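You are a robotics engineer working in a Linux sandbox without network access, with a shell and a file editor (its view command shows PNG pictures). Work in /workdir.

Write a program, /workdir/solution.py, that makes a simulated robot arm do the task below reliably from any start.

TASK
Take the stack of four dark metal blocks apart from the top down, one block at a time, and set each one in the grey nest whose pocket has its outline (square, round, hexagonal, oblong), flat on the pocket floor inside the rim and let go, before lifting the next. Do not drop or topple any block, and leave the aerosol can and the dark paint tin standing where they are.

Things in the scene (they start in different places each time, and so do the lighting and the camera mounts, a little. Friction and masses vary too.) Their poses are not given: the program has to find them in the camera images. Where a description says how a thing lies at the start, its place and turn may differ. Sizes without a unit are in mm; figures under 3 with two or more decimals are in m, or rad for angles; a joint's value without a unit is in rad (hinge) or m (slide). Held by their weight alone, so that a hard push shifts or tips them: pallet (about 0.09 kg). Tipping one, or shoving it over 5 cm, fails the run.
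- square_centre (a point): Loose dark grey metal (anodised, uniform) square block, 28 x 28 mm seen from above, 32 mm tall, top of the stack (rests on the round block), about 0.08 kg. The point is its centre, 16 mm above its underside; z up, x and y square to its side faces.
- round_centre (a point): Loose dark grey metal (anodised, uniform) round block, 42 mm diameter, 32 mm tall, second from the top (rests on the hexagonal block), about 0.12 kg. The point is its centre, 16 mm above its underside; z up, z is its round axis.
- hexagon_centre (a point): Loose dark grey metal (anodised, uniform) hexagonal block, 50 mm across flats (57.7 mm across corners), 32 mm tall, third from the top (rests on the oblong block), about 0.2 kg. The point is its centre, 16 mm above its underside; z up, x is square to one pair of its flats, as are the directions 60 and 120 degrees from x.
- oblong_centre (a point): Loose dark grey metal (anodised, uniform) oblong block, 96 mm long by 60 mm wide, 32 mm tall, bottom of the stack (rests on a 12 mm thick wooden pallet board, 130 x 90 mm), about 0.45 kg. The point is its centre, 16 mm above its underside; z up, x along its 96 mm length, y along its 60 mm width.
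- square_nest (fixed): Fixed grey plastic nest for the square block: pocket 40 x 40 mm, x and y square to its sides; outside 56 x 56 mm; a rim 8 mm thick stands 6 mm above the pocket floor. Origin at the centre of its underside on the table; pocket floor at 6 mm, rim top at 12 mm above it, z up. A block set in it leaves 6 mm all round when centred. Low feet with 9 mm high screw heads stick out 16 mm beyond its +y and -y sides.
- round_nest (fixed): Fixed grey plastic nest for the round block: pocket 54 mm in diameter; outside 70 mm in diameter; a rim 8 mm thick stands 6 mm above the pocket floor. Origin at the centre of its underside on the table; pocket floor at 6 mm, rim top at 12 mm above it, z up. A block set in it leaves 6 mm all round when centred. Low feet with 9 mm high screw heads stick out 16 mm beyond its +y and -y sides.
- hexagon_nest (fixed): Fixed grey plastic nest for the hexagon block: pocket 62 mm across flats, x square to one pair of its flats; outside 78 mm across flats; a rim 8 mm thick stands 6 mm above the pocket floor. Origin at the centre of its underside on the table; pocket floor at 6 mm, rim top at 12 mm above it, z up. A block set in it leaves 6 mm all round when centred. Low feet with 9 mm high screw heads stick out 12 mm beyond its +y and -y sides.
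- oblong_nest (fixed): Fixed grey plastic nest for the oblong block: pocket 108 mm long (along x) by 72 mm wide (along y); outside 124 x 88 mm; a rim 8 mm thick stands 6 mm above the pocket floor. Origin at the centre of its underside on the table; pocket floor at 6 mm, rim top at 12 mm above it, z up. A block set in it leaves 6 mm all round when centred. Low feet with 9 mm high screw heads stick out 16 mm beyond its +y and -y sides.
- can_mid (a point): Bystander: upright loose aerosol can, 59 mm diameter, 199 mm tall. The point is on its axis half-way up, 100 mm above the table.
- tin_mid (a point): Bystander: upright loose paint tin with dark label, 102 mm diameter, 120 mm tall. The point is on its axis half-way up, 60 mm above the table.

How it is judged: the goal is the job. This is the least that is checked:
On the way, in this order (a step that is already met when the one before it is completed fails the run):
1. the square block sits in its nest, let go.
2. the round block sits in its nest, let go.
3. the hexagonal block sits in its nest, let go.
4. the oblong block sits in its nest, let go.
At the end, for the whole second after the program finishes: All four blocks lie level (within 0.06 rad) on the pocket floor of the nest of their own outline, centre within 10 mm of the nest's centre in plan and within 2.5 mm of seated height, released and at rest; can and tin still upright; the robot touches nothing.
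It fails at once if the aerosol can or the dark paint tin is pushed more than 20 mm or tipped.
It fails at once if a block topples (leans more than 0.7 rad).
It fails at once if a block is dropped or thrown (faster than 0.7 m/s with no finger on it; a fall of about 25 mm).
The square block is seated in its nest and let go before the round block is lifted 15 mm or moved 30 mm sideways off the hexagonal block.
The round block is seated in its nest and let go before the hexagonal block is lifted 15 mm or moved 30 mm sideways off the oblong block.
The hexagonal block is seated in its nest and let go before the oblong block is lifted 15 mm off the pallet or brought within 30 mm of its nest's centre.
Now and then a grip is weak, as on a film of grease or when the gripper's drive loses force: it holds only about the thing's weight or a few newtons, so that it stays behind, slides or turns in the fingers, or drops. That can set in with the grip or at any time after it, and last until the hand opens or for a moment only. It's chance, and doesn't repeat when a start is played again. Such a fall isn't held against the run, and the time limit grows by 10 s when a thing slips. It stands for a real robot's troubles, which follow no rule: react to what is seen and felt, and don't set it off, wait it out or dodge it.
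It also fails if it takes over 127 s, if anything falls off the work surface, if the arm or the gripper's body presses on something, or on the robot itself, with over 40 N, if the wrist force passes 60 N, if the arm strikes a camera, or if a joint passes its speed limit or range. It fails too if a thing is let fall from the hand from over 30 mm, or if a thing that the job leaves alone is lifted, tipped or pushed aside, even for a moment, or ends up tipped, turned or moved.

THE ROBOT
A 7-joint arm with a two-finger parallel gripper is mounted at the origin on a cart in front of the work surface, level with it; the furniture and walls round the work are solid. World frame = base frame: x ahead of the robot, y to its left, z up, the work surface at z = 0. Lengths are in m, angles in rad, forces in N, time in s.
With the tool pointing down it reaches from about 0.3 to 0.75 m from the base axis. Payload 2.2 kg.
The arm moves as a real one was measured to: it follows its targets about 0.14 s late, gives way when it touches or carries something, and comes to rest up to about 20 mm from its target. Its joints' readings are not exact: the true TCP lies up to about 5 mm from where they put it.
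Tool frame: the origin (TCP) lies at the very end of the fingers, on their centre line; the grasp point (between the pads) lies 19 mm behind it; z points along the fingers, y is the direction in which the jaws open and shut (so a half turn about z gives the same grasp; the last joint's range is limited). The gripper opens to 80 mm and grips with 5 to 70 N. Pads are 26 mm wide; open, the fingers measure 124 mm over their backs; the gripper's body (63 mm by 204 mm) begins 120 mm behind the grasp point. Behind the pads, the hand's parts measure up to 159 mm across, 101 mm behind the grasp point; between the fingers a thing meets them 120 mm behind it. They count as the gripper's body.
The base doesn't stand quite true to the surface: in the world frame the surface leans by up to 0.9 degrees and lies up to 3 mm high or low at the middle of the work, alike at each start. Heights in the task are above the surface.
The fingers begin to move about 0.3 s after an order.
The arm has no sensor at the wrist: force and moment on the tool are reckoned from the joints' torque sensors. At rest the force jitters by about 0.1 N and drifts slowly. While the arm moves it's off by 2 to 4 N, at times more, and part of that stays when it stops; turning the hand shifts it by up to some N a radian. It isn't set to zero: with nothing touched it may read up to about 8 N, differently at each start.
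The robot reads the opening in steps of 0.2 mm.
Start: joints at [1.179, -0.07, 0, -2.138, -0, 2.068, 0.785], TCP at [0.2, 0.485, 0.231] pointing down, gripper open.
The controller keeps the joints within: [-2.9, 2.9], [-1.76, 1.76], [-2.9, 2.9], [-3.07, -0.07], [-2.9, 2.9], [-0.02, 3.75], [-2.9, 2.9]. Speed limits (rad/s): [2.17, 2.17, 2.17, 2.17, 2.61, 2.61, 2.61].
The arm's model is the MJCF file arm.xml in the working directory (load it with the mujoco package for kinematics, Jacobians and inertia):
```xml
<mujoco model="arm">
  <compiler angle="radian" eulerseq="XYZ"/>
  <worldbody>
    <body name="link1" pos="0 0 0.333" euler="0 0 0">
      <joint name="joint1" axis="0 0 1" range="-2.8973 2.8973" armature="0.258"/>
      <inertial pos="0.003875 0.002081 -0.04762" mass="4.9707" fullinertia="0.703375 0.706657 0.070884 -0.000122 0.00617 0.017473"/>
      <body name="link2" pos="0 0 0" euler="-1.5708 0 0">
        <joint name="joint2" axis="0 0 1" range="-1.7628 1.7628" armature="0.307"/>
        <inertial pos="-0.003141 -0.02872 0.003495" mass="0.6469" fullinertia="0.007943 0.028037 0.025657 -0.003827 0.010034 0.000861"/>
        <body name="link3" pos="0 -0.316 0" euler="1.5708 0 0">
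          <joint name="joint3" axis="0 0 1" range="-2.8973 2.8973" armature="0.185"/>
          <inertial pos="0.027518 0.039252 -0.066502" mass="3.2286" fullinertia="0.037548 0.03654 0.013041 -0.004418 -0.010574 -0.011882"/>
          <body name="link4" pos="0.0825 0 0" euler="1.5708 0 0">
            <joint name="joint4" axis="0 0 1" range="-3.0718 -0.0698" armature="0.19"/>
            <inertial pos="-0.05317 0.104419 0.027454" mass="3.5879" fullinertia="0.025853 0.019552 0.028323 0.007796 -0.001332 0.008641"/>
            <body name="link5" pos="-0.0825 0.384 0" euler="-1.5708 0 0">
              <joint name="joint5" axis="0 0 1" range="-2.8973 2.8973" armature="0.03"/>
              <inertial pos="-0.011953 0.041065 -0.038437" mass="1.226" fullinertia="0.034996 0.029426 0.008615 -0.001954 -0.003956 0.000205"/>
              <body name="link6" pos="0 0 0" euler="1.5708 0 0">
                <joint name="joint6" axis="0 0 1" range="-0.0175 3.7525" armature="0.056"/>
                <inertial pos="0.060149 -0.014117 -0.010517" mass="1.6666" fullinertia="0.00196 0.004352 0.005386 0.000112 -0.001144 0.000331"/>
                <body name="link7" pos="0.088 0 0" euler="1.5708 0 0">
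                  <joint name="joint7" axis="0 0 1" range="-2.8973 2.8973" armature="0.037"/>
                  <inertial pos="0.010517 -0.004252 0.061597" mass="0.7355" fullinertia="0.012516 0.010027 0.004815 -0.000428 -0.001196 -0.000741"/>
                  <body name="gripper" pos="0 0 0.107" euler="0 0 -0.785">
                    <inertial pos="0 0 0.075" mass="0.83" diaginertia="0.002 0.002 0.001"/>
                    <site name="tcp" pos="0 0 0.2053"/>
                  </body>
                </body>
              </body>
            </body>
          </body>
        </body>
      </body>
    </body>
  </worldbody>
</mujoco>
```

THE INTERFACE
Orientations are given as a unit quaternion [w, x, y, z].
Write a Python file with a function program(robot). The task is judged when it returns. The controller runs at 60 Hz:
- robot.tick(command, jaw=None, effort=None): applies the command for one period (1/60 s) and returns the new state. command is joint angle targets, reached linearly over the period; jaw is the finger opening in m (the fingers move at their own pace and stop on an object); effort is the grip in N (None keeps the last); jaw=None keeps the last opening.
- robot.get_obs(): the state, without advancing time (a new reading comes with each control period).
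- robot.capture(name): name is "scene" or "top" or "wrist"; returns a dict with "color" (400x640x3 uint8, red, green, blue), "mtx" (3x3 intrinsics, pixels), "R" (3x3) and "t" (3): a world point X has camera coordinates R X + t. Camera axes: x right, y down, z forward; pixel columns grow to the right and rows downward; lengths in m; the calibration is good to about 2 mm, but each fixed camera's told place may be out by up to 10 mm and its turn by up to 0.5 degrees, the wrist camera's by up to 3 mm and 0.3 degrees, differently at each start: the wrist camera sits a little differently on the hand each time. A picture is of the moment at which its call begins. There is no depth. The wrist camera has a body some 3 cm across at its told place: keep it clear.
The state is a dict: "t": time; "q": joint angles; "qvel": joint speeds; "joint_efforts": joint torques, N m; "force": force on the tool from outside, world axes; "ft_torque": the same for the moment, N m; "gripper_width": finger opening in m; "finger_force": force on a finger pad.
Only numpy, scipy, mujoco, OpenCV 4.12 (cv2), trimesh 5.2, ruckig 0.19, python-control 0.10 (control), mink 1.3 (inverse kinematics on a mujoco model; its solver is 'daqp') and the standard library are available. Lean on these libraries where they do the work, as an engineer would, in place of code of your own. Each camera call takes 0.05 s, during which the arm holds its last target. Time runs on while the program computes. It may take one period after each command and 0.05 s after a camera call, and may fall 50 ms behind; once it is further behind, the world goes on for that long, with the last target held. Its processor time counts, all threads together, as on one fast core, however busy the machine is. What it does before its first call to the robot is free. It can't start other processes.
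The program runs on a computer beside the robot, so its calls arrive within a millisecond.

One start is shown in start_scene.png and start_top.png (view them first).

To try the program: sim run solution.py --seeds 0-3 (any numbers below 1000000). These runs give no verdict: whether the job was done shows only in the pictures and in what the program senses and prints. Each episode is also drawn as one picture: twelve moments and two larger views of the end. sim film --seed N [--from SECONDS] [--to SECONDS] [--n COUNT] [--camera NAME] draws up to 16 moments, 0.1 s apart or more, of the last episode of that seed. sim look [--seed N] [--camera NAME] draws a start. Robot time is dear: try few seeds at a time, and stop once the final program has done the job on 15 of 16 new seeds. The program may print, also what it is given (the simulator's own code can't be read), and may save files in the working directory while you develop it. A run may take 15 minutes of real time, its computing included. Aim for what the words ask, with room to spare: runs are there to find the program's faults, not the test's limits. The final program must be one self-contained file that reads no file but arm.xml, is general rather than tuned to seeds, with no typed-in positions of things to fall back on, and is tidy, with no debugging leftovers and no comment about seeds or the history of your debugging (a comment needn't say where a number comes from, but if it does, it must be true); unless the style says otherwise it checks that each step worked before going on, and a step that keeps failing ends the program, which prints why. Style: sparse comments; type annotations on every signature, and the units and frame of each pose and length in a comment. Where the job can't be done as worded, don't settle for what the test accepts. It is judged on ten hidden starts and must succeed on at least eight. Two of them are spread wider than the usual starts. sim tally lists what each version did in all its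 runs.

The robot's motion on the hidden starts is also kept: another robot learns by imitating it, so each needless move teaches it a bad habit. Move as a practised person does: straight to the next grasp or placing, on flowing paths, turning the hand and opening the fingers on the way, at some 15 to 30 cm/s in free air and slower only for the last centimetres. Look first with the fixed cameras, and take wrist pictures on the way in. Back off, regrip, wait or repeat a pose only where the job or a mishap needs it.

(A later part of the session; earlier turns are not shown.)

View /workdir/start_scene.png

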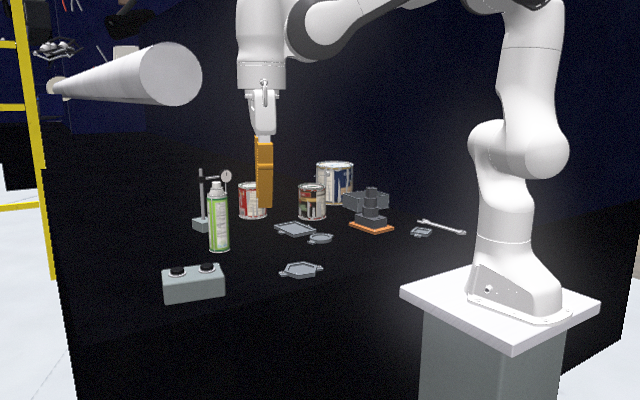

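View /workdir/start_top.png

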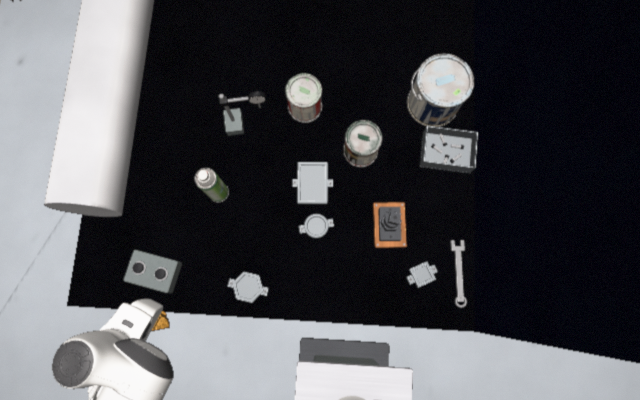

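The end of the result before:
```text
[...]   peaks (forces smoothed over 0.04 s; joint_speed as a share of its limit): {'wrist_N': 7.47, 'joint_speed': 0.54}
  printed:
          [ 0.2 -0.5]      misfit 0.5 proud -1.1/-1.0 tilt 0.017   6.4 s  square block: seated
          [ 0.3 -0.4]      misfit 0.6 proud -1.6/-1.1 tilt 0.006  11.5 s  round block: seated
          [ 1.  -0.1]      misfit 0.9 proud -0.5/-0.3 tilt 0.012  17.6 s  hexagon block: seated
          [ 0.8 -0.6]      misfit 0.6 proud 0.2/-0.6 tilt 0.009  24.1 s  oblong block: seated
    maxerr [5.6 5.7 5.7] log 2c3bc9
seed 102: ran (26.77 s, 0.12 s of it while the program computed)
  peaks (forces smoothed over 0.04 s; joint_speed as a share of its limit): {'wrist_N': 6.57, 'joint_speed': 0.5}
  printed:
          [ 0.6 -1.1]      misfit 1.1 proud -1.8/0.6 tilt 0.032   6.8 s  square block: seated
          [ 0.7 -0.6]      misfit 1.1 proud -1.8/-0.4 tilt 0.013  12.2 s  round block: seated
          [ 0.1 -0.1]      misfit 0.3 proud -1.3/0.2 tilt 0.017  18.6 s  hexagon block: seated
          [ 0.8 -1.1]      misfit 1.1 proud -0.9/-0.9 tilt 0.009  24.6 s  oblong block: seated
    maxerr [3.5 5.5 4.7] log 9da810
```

```bash
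cd /workdir; cat > inj.py <<'E'

_str=Job.stance_to_rest;_tk=_R.tick
def _s(s,p):
    st=_str(s,p)
    if s.current in(0,3) and s.current not in s.__dict__.setdefault('_done',{}): st[0]-=.07 if s.current==0 else .09
    return st
def _t(r,c,**k):
    s=r.job;d=s.__dict__.setdefault('_done',{});a=s.arm
    if s.in_hand is not None and s.current not in d and a.payload and (a.way_left<.05 if s.current in(0,3) else True): d[s.current]=a.time
    if s.current in d and a.time<d[s.current]+.12:k['jaw']=.08
    o=_tk(r,c,**k);return o
_ho=Job.holding
Job.holding=lambda s:_ho(s) and not(.36<s.arm.time-s._done.get(s.current,-9)<1)
Job.stance_to_rest=_s;_R.tick=_t
E
cat dev.py inj.py > dev2.py; sim run dev2.py --seeds 6 | grep -v drawn; awk 'length>100{print FILENAME": "FNR}' solution.py; sed -n '/-- the job/,$p' solution.py
```

```text
seed 6: ran (32.67 s, 0.22 s of it while the program computed)
  peaks (forces smoothed over 0.04 s; joint_speed as a share of its limit): {'wrist_N': 10.58, 'joint_speed': 0.58}
  printed:
      4.9 s  square block: slipped from the fingers
          search True 1 [(0.56, 0.0)] [558.  233.1  15. ]
          [3.2 0.3]      misfit 1.1 proud -0.1/-1.6 tilt 0.012   9.6 s  square block: seated
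     12.4 s  round block: slipped from the fingers
          search True 1 [(0.5, 0.0)] [422.7 130.   92.3]
          [ 0.9 -0.6]      misfit 1.0 proud -0.7/-0.2 tilt 0.005  16.3 s  round block: seated
     18.9 s  hexagon block: slipped from the fingers
          search True 1 [(0.51, 0.0)] [427.1 119.7  60.4]
          [ 1.  -0.3]      misfit 0.7 proud -0.4/-1.0 tilt 0.011  22.8 s  hexagon block: seated
          [-80.6  -1.2]      misfit 81.0 proud 27.1/0.3 tilt 0.003  26.7 s  oblong block: not seated
          search True 1 [(0.5, 0.0)] [596.1 -76.1  28.8]
          [ 3.2 -0.3]      misfit 1.5 proud -0.2/0.1 tilt 0.003  30.4 s  oblong block: seated
    maxerr [ 4.7  5.9 14.3] log 4d7dc1
1 run
solution.py: 1059
solution.py: 1077
# ---------------------------------------------------------------- the job

GRIP_DEPTHS = (0.019, 0.014)  # m below a block's top: the usual one, and one for beside a rim
MAX_LEAN = 0.36  # rad
# Offsets along the pads (m) and leans (rad) that take the hand ever further from a bystander.
LONG_SIDESTEPS = np.array([[0.014, 0], [0.027, 0], [0.027, 0.12], [0.027, 0.22], [0.027, 0.3]])
SHORT_SIDESTEPS = np.array([[0, 0.13], [0, 0.24]])
JAW_ROOM = 0.024  # m that the jaws open beyond a block's width
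JAW_DELAY = 0.3  # s
POCKET_ROOM = 0.006  # m all round a centred block
OVERSHOOT = 0.005  # m by which a descent is aimed too low, so that contact ends it
SMEAR = 28.0  # pixels of blur to allow for per m/s of the hand
RIM = 0.008  # m, thickness
ATTEMPTS = 6


@dataclass(frozen=True)
class Grip:
    turn: float  # rad: the hand's yaw in the block's frame
    depth: float  # m from the block's top down to the finger tips
    offset: float  # m from the block's centre, along the pads
    lean: float  # rad about the jaws' axis

    @property
    def pose(self) -> Array:  # m: the tool in the block's frame
        z = BLOCK_HEIGHT / 2 - self.depth + PAD_WIDTH / 2 * abs(np.sin(self.lean))
        return pose_of(np.array([self.offset * np.cos(self.turn), self.offset * np.sin(self.turn),
                                 z, self.turn, self.lean, 0]))


def equal_turns(shape: Prism) -> Array:
    """Turns (rad) about z that leave the shape as it was."""
    return np.arange(0, 2 * np.pi - 1e-6, shape.period or np.pi / 8)


def level_doubt(shape: Prism, place: float, height: float) -> Array:
    """Doubt about a thing lying flat; place and height in m, world axes."""
    return np.diag([place, place, height, 0, 0, 0.08 if shape.period else 0])


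class Job:
    def __init__(self, robot: Any) -> None:
        self.arm = Arm(robot)
        top = View(robot.capture("top"))
        shot, tool = robot.capture("wrist"), self.arm.tool
        self.shift = camera_shift(shot, tool, self.arm.opening)  # m, wrist camera axes
        self.camera = (np.linalg.inv(tool) @ View(shot).pose)[:3, 3]  # m, tool frame
        self.pallet, self.nests = find_flat_things(top)
        self.bystanders = find_bystanders(top, [self.pallet, *self.nests])
        self.blocks = [Solid(part.block, self.pallet.pose @ make_pose(
            (0, 0, PALLET.height / 2 + (len(PARTS) - 0.5 - i) * BLOCK_HEIGHT)))
            for i, part in enumerate(PARTS)]
        self.stack = list(self.blocks)
        self.seen: set[Solid] = set()  # found by the wrist camera
        self.current = 0
        self.in_hand: Array | None = None  # the held block's pose, m, tool frame

    @property
    def part(self) -> Part:
        return PARTS[self.current]

    @property
    def block(self) -> Solid:
        return self.blocks[self.current]

    @property
    def nest(self) -> Solid:
        return self.nests[self.current]

    def besides(self, solid: Solid | None) -> list[Solid]:
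        return [other for other in (self.pallet, *self.nests, *self.blocks) if other is not solid]

    def say(self, message: str) -> None:
        print(f"{self.arm.time:5.1f} s  {self.part.name} block: {message}")

    # ------------------------------------------------------------ looking

    def look(self) -> View:
        """Take a wrist picture, and from it update how a held block lies in the hand."""
        shot, tool = self.arm.snap()
        view = View(shot, self.shift)
        view.mask_fingers(tool, self.arm.opening)
        if self.in_hand is not None:
            self.track_held(view, tool)
        view.smear = SMEAR * np.linalg.norm(self.arm.velocity * [1, 1, 0.2, 0.1, 0.2, 0.2])
        return view

    def track_held(self, view: View, tool: Array) -> None:
        """A held block can slide along the pads and pivot between them. tool: m, world."""
        x, y, z = tool[:3, :3].T
        slides = np.array([[*x, 0, 0, 0], [*z, 0, 0, 0], [0, 0, 0, *y], [*y, 0, 0, 0],
                           [0, 0, 0, *z]]).T
        doubt, others = slides * [0.002, 0.0003, 0.005, 0.0005, 0.005], self.besides(self.block)
        self.block.pose = tool @ self.in_hand
        guess = self.best_match(view, self.block, [self.block.pose],
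                                np.outer(np.linspace(-0.003, 0.003, 7), x))
        pose, share = refine(view, guess, others, doubt)
        if share < 0.7:
            shifts = grid(0.012, 0.0015)[:, :2] @ [x, z] + 0.008 * z
            pivots = [nudged(self.block.pose, [0, 0, 0, *(y * angle)])
                      for angle in np.linspace(-0.6, 0.6, 9)]
            guess = self.best_match(view, self.block, pivots, shifts)
            slid = refine(view, guess, others, slides * [0.005, 0.003, 0.05, 0.0005, 0.005])
            if slid[1] > max(0.7, share + 0.18):
                pose, share = slid
        if share >= 0.7:
            self.block.pose, self.in_hand = pose, np.linalg.inv(tool) @ pose

    def best_match(self, view: View, solid: Solid, poses: list[Array], shifts: Array) -> Solid:
        """The solid at whichever of the poses and shifts (m, world) the picture shows best."""
        matches = []
        for pose in poses:
            edges = visible_edges(view, Solid(solid.shape, pose), self.besides(solid))
            scores = agreement(view, edges, shifts)
            matches.append((scores.max(), nudged(pose, [*shifts[scores.argmax()], 0, 0, 0])))
        return Solid(solid.shape, max(matches, key=lambda match: match[0])[1])

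    def locate(self, view: View, solid: Solid) -> bool:
        """Update a level thing's pose from the picture; False if it is not shown well enough."""
        shape, others, first = solid.shape, self.besides(solid), solid not in self.seen
        is_block = solid in self.blocks
        if is_block:
            turns = np.unique(np.arange(-6, 6) / 12 * min(shape.period, np.pi / 2))
            poses = [solid.pose @ make_pose(turn=(0, 0, turn)) for turn in turns]
            guess, height = self.best_match(view, solid, poses, grid(0.012, 0.0015)), 0.0002
            if len(visible_edges(view, guess, others).points) < 30:
                return False
        else:
            in_sight = len(visible_edges(view, solid, others).points) / len(shape.edges[0])
            if in_sight < (0.3 if self.seen else 0.55):
                return False
            reach = 0.03 if not self.seen else 0.014 if first else 0.008
            guess = self.best_match(view, solid, [solid.pose], grid(reach, 0.002))
            height = 0.005 if not self.seen else 0.002 if view.smear < 4 else 0.0005
        pose, share = refine(view, guess, others, level_doubt(shape, 0.003, height))
        if share < 0.7:
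            return False
        if not self.seen:
            self.register(solid, pose[:3, 3] - solid.centre)
        if solid is self.pallet:
            for block in self.stack:
                block.pose = pose @ np.linalg.inv(solid.pose) @ block.pose
        solid.pose = pose
        self.seen.add(solid)
        return True

    def register(self, reference: Solid, offset: Array) -> None:
        """Remove the top camera's offset (m, world), as measured on one thing, from the others."""
        for post in self.bystanders:
            post.place = post.place + offset[:2]
        for nest in self.nests:
            if nest is not reference:
                nest.pose = nudged(nest.pose, [*offset, 0, 0, 0])

    def locate_block(self, view: View) -> bool:
        if self.block not in self.stack:
            others = self.besides(self.block)
            guess = self.best_match(view, self.block, [self.block.pose], grid(0.006, 0.0015))
            pose, share = refine(view, guess, others, level_doubt(guess.shape, 0.003, 0.0002))
            if share >= 0.6:
                self.block.pose = pose
            return share >= 0.6
        if not self.locate(view, self.pallet) and self.pallet not in self.seen:
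            return False
        for block in self.stack[:0:-1]:
            if block not in self.seen:
                self.locate(view, block)
                self.arm.step()
        return self.locate(view, self.block)

    def spot_nests(self, view: View) -> None:
        for nest in self.nests:
            if self.pallet in self.seen and nest not in self.seen:
                self.arm.step()
                self.locate(view, nest)

    def support(self, places: Array) -> Array:
        """Heights (m, world z) of whatever lies uppermost at the places (m, world x and y)."""
        fixtures = [solid for solid in (self.pallet, *self.nests) if solid in self.seen]
        fixtures = fixtures or [self.pallet]
        nearness = np.array([1 / (np.square(places - solid.centre[:2]).sum(axis=1) + 1e-4)
                             for solid in fixtures])
        levels = [solid.bottom for solid in fixtures] @ nearness / nearness.sum(axis=0)
        for solid in sorted(self.besides(self.block), key=lambda solid: solid.top):
            outside = solid.plan_distances(places)
            levels[outside <= 0] = solid.top
            if solid in self.nests:
                levels[outside < -RIM] = solid.bottom + POCKET_FLOOR
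        return levels

    def hovering(self, guess: Solid) -> float:
        """How far (m) the block would have to sink to rest on something."""
        shape = guess.shape
        points = np.vstack([shape.corners * [size, size, 1] for size in (0, 0.3, 0.6)])
        points = apply(guess.pose, np.vstack([points, shape.edges[0] * [0.9, 0.9, 1]]))
        return float((points[:, 2] - self.support(points[:, :2])).min())

    def settle(self, view: View, guess: Solid) -> float:
        """Fit a guess at the loose block and rest it on its support; returns a score up to 1."""
        others = self.besides(self.block)
        doubt = np.diag([0.005, 0.005, 0.004, 0.15, 0.15, 0.1])
        for _ in range(3):
            guess.pose, share = refine(view, guess, others, doubt)
            if share < 0.4:
                return 0.0
        if tilt_of(guess.pose) < 0.06:
            guess.pose = make_pose(guess.centre, (0, 0, yaw_of(guess.pose)))
        gap, sight = self.hovering(guess), guess.centre - view.pose[:3, 3]
        if share < 0.7 or abs(gap) > 0.015:
            return 0.0
        guess.pose = nudged(guess.pose, [*(-gap * sight / sight[2]), 0, 0, 0])
        return float(agreement(view, visible_edges(view, guess, others), np.zeros((1, 3)))[0])

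    def search(self, view: View, near: Array, reach: float) -> bool:
        """Look for the block, however it lies, within reach (m) of a place (m, world x and y)."""
        for solid in (self.pallet, *self.nests):
            self.locate(view, solid)
        discount(view, self.besides(self.block))
        steely = (view.grey > 50) & (view.grey < 200) & (np.ptp(view.colour, axis=2) < 40)
        steely = cv2.erode(np.uint8(steely) & view.clear, np.ones((7, 7), np.uint8))
        places = near + sorted(grid(reach, 0.014)[:, :2], key=np.linalg.norm)
        tops = np.c_[places, self.support(places) + BLOCK_HEIGHT]
        tops = tops[sample(steely, view.project(tops)[None])[0] > 0][:150]
        upright = [make_pose((0, 0, -BLOCK_HEIGHT / 2), (0, 0, turn))
                   for turn in np.arange(0, self.part.block.period or 0.1, np.pi / 18)]
        lying = [make_pose((0, 0, self.part.width / 2 - BLOCK_HEIGHT), (0, 0, turn))
                 @ make_pose(turn=(0, np.pi / 2, 0)) @ make_pose(turn=(0, 0, self.part.jaw_yaw))
                 for turn in np.arange(12) * np.pi / 12]
        best, most = None, 0.27
        for attitudes, top in product((upright, lying), tops):
            poses = [make_pose(top) @ attitude for attitude in attitudes]
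            guess = self.best_match(view, self.block, poses, grid(0.010, 0.002))
            score = self.settle(view, guess) - (0.05 if attitudes is lying else 0)
            if score > most:
                best, most = guess, score
            if most > 0.42:
                break
        if best:
            self.block.pose = best.pose
            self.seen.add(self.block)
        return best is not None

    def misfit(self) -> float:
        """How far (m) the block's underside is displaced towards the pocket's wall."""
        outline = at_height(self.part.block.outline, -BLOCK_HEIGHT / 2)
        corners = apply(np.linalg.inv(self.nest.pose) @ self.block.pose, outline)
        normals, distances = self.part.block.faces
        return float((corners @ normals[:-2].T - distances[:-2]).max())

    # ------------------------------------------------------------ planning

    def strain(self, stance: Array, last_yaw: float) -> float:
        """Cost of a stance: turning, an awkward wrist or reach, and nearness to other things."""
        tool = pose_of(stance)
        twist = stance[3] - np.arctan2(stance[1], stance[0])
        wrist = np.linalg.norm(apply(tool, np.array([0, 0, -0.312])) - [0, 0, 0.333])
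        points = apply(tool, hand_points(self.opening_for(self.current + 1), self.camera))
        gap = min(solid.distances(points).min() for solid in self.besides(self.block))
        return (abs(stance[3] - last_yaw) + 0.2 * twist ** 2
                + 100 * (max(0, -1.95 - twist) + max(0, twist - 3.5) + max(0, wrist - 0.77))
                + 800 * max(0, 0.016 - clearance(points, self.bystanders))
                + 600 * max(0, 0.004 - gap))

    def stance_for(self, tool: Array) -> Array:
        """Stance at a tool pose (m, world), with the yaw nearest the last joint's mid-range."""
        return stance_of(tool, np.arctan2(tool[1, 3], tool[0, 3]) + np.pi / 4)

    def stance_to_rest(self, pose: Array) -> Array:
        """Stance that rests the held block at a level pose (m, world), as near as leaning allows."""
        stance = self.stance_for(pose @ np.linalg.inv(self.in_hand))
        stance[4:] = np.clip(stance[4:], -MAX_LEAN, MAX_LEAN)
        held = Solid(self.part.block, pose_of(stance) @ self.in_hand)
        stance[:3] += pose[:3, 3] - [*held.centre[:2], held.bottom + BLOCK_HEIGHT / 2]
        return stance

    def seat(self, turn: float) -> Array:
        """The block's pose (m, world) in its nest, turned (rad) from the nest's x."""
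        z = POCKET_FLOOR + (BLOCK_HEIGHT - self.part.nest.height) / 2
        return self.nest.pose @ make_pose((0, 0, z), (0, 0, turn))

    def choose_seat(self, grip: Array, last_yaw: float) -> tuple[float, float]:
        """Cost and turn (rad) of the easiest seat. grip: the tool in the block's frame, m."""
        return min((self.strain(self.stance_for(self.seat(turn) @ grip), last_yaw), turn)
                   for turn in equal_turns(self.part.block))

    def choose_grip(self) -> Grip:
        """The grip that is easiest to take and to set down, sidestepping only to clear something."""
        turns = equal_turns(self.part.block) + self.part.jaw_yaw - np.pi / 2
        depths = GRIP_DEPTHS[:1] if self.block in self.stack else GRIP_DEPTHS
        ladder = LONG_SIDESTEPS if self.part.name == "oblong" else SHORT_SIDESTEPS
        sidesteps = [(0.0, 0.0)] + ([*ladder, *-ladder] if self.part.block.period else [])
        options = []
        for turn, depth, sidestep in product(turns, depths, sidesteps):
            grip = Grip(turn, depth, *sidestep)
            stance = self.stance_for(self.block.pose @ grip.pose)
            cost = 40 * abs(grip.offset) + 12 * abs(grip.lean) + 100 * (GRIP_DEPTHS[0] - depth)
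            options.append((cost + self.strain(stance, self.arm.stance[3]), stance[3], grip))
        best, least = None, np.inf
        for cost, yaw, grip in sorted(options, key=lambda option: option[0])[:3 * len(sidesteps)]:
            if cost < least:
                cost += self.choose_seat(grip.pose, yaw)[0]
            if cost < least:
                best, least = grip, cost
        return best

    @staticmethod
    def opening_for(index: int) -> float:  # m
        return min(MAX_OPENING, PARTS[min(index, len(PARTS) - 1)].width + JAW_ROOM)

    def travel(self, goal: Array, rise: float, drop: float, creep: float = 0.0) -> None:
        """Set off for a stance: straight up by rise, over an arch, straight down by drop (m)."""
        body = hand_points(max(self.arm.opening, self.arm.jaw), self.camera)
        held = None if self.in_hand is None else self.block
        if held:
            body = np.vstack([body, apply(self.in_hand, held.shape.edges[0][::4])])
        work = [Post(solid.centre[:2], solid.shape.radius, solid.top)
                for solid in self.besides(held)]
        start = self.arm.halt
        middle = arch(raised(start, rise), raised(goal, drop), body, work, self.bystanders,
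                      level_start=not rise)
        self.arm.follow(timed(np.vstack([start, middle, goal]), creep))

    def headroom(self) -> float:
        """How far (m) the empty fingers must rise before they can move sideways."""
        place = self.arm.halt[:3]
        return max([0.0] + [block.top + 0.008 - place[2] for block in self.blocks
                            if np.linalg.norm(block.centre[:2] - place[:2]) < 0.06])

    # ------------------------------------------------------------ steps

    def approach(self) -> bool:
        """Bring the open fingers round the block, correcting the aim on the way in."""
        arm, grip = self.arm, self.choose_grip()
        arm.jaw = self.opening_for(self.current)
        goal = self.stance_for(self.block.pose @ grip.pose)
        if np.all(np.abs(goal - arm.stance) < [0.005, 0.005, 1.0, 0.12, 0.3, 0.12]):
            arm.follow(timed(np.array([arm.halt, goal])))
        else:
            self.travel(goal, self.headroom(), 0.038)
        confirmed = False
        for way_left in (0.26, 0.19, 0.12, 0.041):
            known = self.block in self.seen
            if way_left > 0.1 and (arm.way_left < way_left - 0.02 or known and way_left > 0.15):
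                continue
            arm.run_until(lambda: arm.way_left <= way_left)
            view = self.look()
            if self.locate_block(view):
                confirmed = True
                if not known:
                    grip = self.regrip_near(arm.path[-1][3], grip)
                arm.aim(stance_of(self.block.pose @ grip.pose, arm.path[-1][3]))
            self.spot_nests(view)
        if confirmed:
            arm.run_until(lambda: arm.time_left <= JAW_DELAY and arm.on_course or self.blocked())
        return confirmed and not self.blocked()

    def regrip_near(self, yaw: float, grip: Grip) -> Grip:
        """The equivalent grip that departs least from the yaw (rad, world) already headed for."""
        grips = [replace(grip, turn=grip.turn + turn) for turn in equal_turns(self.part.block)]
        return min(grips, key=lambda g: self.strain(self.stance_for(self.block.pose @ g.pose), yaw))

    def blocked(self) -> bool:
        return self.arm.error[2] > 0.010

    def holding(self) -> bool:
        return -0.008 < self.arm.opening - self.part.width < 0.0015

    def firm(self) -> bool:
        return self.holding() and self.arm.state["finger_force"] > self.arm.effort / 2

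    def grasp(self) -> bool:
        arm = self.arm
        arm.jaw, arm.effort = self.part.width - 0.015, 22 + 60 * self.part.mass
        arm.run_until(lambda: arm.opening < self.part.width + 0.005, 1.2)
        arm.trimming = False
        openings = deque(maxlen=6)

        def still() -> bool:
            openings.append(arm.opening)
            return len(openings) == openings.maxlen and np.ptp(openings) < 0.0003

        arm.run_until(still, 0.8)
        arm.trimming = True
        if not self.firm():
            return False
        # The jaws centre the block and square it to the pads.
        pose = np.linalg.inv(arm.tool) @ self.block.pose
        turns = equal_turns(self.part.block) + self.part.jaw_yaw
        flats = np.c_[np.cos(turns), np.sin(turns)] @ pose[:3, :2].T
        squaring = np.cross(flats[flats[:, 1].argmax()], [0, 1, 0])
        self.in_hand = nudged(pose, [0, -pose[1, 3], 0, *squaring])
        if self.block in self.stack:
            self.stack.remove(self.block)
        return True

    def carry(self) -> bool:
        """Take the block to its nest; False if it is lost or has to be put down elsewhere."""
        origin = self.arm.stance
        self.arm.payload = self.part.mass
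        for _ in range(ATTEMPTS):
            if self.head_for_nest(origin):
                return self.touch_down()
            if not self.holding():
                return False
            was_weak = not self.firm()
            self.head_for_rest(origin)
            self.arm.run_until(lambda: self.landing() or was_weak and self.firm())
            if self.landing():
                break
            self.say("the grip faltered")
            self.look()
        self.touch_down()
        return False

    def head_for_nest(self, origin: Array) -> bool:
        """Bring the block from the origin stance over its nest, correcting the aim on the way."""
        arm = self.arm
        _, turn = self.choose_seat(np.linalg.inv(self.in_hand), origin[3])

        def goal() -> Array:
            return raised(self.stance_to_rest(self.seat(turn)), -OVERSHOOT)

        def failing() -> bool:
            return not self.holding() or not self.firm() and arm.way_left > 0.10

        rise = max(0.0, origin[2] + 0.012 - arm.halt[2]) if self.still_at(origin) else 0.0
        self.travel(goal(), rise, OVERSHOOT + 0.026, creep=OVERSHOOT + 0.003)
        for way_left in (0.17, 0.09, OVERSHOOT + 0.028):
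            if way_left > 0.05 and arm.way_left < way_left + 0.02:
                continue
            arm.run_until(lambda: arm.way_left <= way_left or failing())
            if failing():
                return False
            self.locate(self.look(), self.nest)
            arm.aim(goal())
        return self.nest in self.seen

    def still_at(self, origin: Array) -> bool:
        return np.linalg.norm((self.arm.halt - origin)[:2]) < 0.04

    def head_for_rest(self, origin: Array) -> None:
        """Make for the nearest place to put the block down: the origin stance, or bare table."""
        arm, goal = self.arm, raised(origin, OVERSHOOT / 2)
        if not self.still_at(origin):
            places = arm.halt[:2] + grid(0.15, 0.01)[:, :2]
            gaps = [solid.plan_distances(places) - solid.shape.feet
                    for solid in self.besides(self.block)]
            gaps += [np.linalg.norm(places - post.place, axis=1) - post.radius - 0.08
                     for post in self.bystanders]
            work = cv2.convexHull(np.float32([solid.centre[:2] + corner
                                              for solid in (self.pallet, *self.nests)
                                              for corner in circle(0.06)]))
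            astray = [max(0.0, -cv2.pointPolygonTest(work, place, True)) for place in places]
            crowding = np.maximum(self.part.block.radius + 0.012 - np.min(gaps, axis=0), 0)
            cost = np.linalg.norm(places - arm.halt[:2], axis=1) + 10 * (crowding + astray)
            place = places[cost.argmin()]
            centre = (*place, self.support(place[None])[0] + BLOCK_HEIGHT / 2)
            yaw = yaw_of(pose_of(arm.halt) @ self.in_hand)
            goal = self.stance_to_rest(make_pose(centre, (0, 0, yaw)))
        drop = np.clip(arm.halt[2] - goal[2], 0, 0.008)
        self.travel(raised(goal, -OVERSHOOT), 0.0, OVERSHOOT + drop, creep=OVERSHOOT)

    def landing(self) -> bool:
        return self.arm.way_left <= OVERSHOOT + 0.010 or self.blocked() or not self.holding()

    def touch_down(self) -> bool:
        """End the descent when the block is felt to rest; False if it has left the fingers."""
        arm = self.arm
        arm.run_until(self.landing)
        forces = deque([arm.state["force"][2]], maxlen=20)

        def stopped() -> bool:
            forces.append(arm.state["force"][2])
            pushing = forces[-1] - min(forces) > 4.0 + 9.81 * self.part.mass / 2
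            return (pushing and arm.error[2] > 0.002 or self.blocked() or arm.time_left == 0
                    or not self.holding())

        arm.run_until(stopped)
        rest = arm.stance.copy()
        rest[2] = max(arm.tool[2, 3] - 0.001, arm.path[-1][2] + OVERSHOOT - 0.002)
        arm.follow(rest[None])
        arm.payload, arm.trimming = 0.0, False
        return self.holding()

    def release(self, opening: float) -> None:
        """Open the jaws to the opening (m) and wait until they are off the block."""
        arm = self.arm
        if self.in_hand is not None:
            self.block.pose = arm.tool @ self.in_hand
        arm.jaw, arm.payload, self.in_hand = opening, 0.0, None
        if not arm.run_until(lambda: arm.opening > self.part.width + 0.005, 2.0):
            raise Failure("the gripper does not open")
        arm.trimming = True

    def seated(self, leeway: float) -> bool:
        """Whether the block is seen flat in its pocket, off centre by less than the leeway (m)."""
        view, height = self.look(), self.seat(0)[2, 3]
        self.block.pose = make_pose((*self.block.centre[:2], height),
                                    (0, 0, yaw_of(self.block.pose)))
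        self.locate(view, self.nest)
        guess = self.best_match(view, self.block, [self.block.pose], grid(0.004, 0.001))
        doubt = np.diag([0.002, 0.002, 0.001, 0.02, 0.02, 0.05])
        self.block.pose, share = refine(view, guess, self.besides(self.block), doubt)
        return (share >= 0.6 and self.misfit() < leeway and tilt_of(self.block.pose) < 0.06
                and self.block.centre[2] < height + 0.003)

    def find_again(self) -> None:
        """Let go and look for the block round where it was last, drawing back as far as needed."""
        arm, at_hand = self.arm, self.holding()
        arm.follow(arm.halt[None])
        if at_hand:
            self.release(self.opening_for(self.current))
            arm.run_until(lambda: arm.opening > arm.jaw - 0.004, 1.0)
        arm.jaw, arm.payload, arm.trimming = self.opening_for(self.current), 0.0, True
        self.in_hand = None
        if self.block in self.stack:
            self.stack.remove(self.block)
        last = arm.halt
        found = at_hand and self.search(self.look(), self.block.centre[:2], 0.014)
        low = max([0.10] + [block.top + BLOCK_HEIGHT + 0.03 for block in self.stack])
        swing = np.copysign(1.8, np.arctan2(last[1], last[0]) + np.pi / 4 - last[3])
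        for height, yaw in ((low, last[3]), (0.23, last[3]), (0.23, last[3] + swing)):
            if not found:
                self.travel(np.array([*last[:2], height, yaw, 0, 0]), self.headroom(), 0.0)
                arm.finish()
                found = self.search(self.look(), last[:2], 0.25)
        if not found:
            raise Failure(f"the {self.part.name} block is nowhere to be seen")
        if tilt_of(self.block.pose) > 0.7:
            raise Failure(f"the {self.part.name} block has fallen on its side")

    def move_block(self) -> None:
        for attempt in range(ATTEMPTS):
            if attempt:
                self.find_again()
                if (self.misfit() < 2 * POCKET_ROOM and tilt_of(self.block.pose) < 0.06
                        and self.seated(POCKET_ROOM)):
                    self.say("seated")
                    return
            if not self.approach():
                self.say("not reached")
            elif not self.grasp():
                self.say("no firm grip")
            elif not self.carry():
                self.say("put down on the way" if self.holding() else "slipped from the fingers")
            else:
                self.release(self.opening_for(self.current + 1))
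                if self.seated(0.75 * POCKET_ROOM):
                    self.say("seated")
                    return
                self.say("not seated")
        raise Failure(f"the {self.part.name} block is not seated after {ATTEMPTS} tries")

    def run(self) -> None:
        for self.current in range(len(PARTS)):
            self.move_block()
        self.arm.follow(timed(np.array([self.arm.stance, raised(self.arm.stance, 0.06)])))
        self.arm.finish()


def program(robot: Any) -> None:
    try:
        Job(robot).run()
    except Failure as failure:
        print(f"stopped: {failure}")
```

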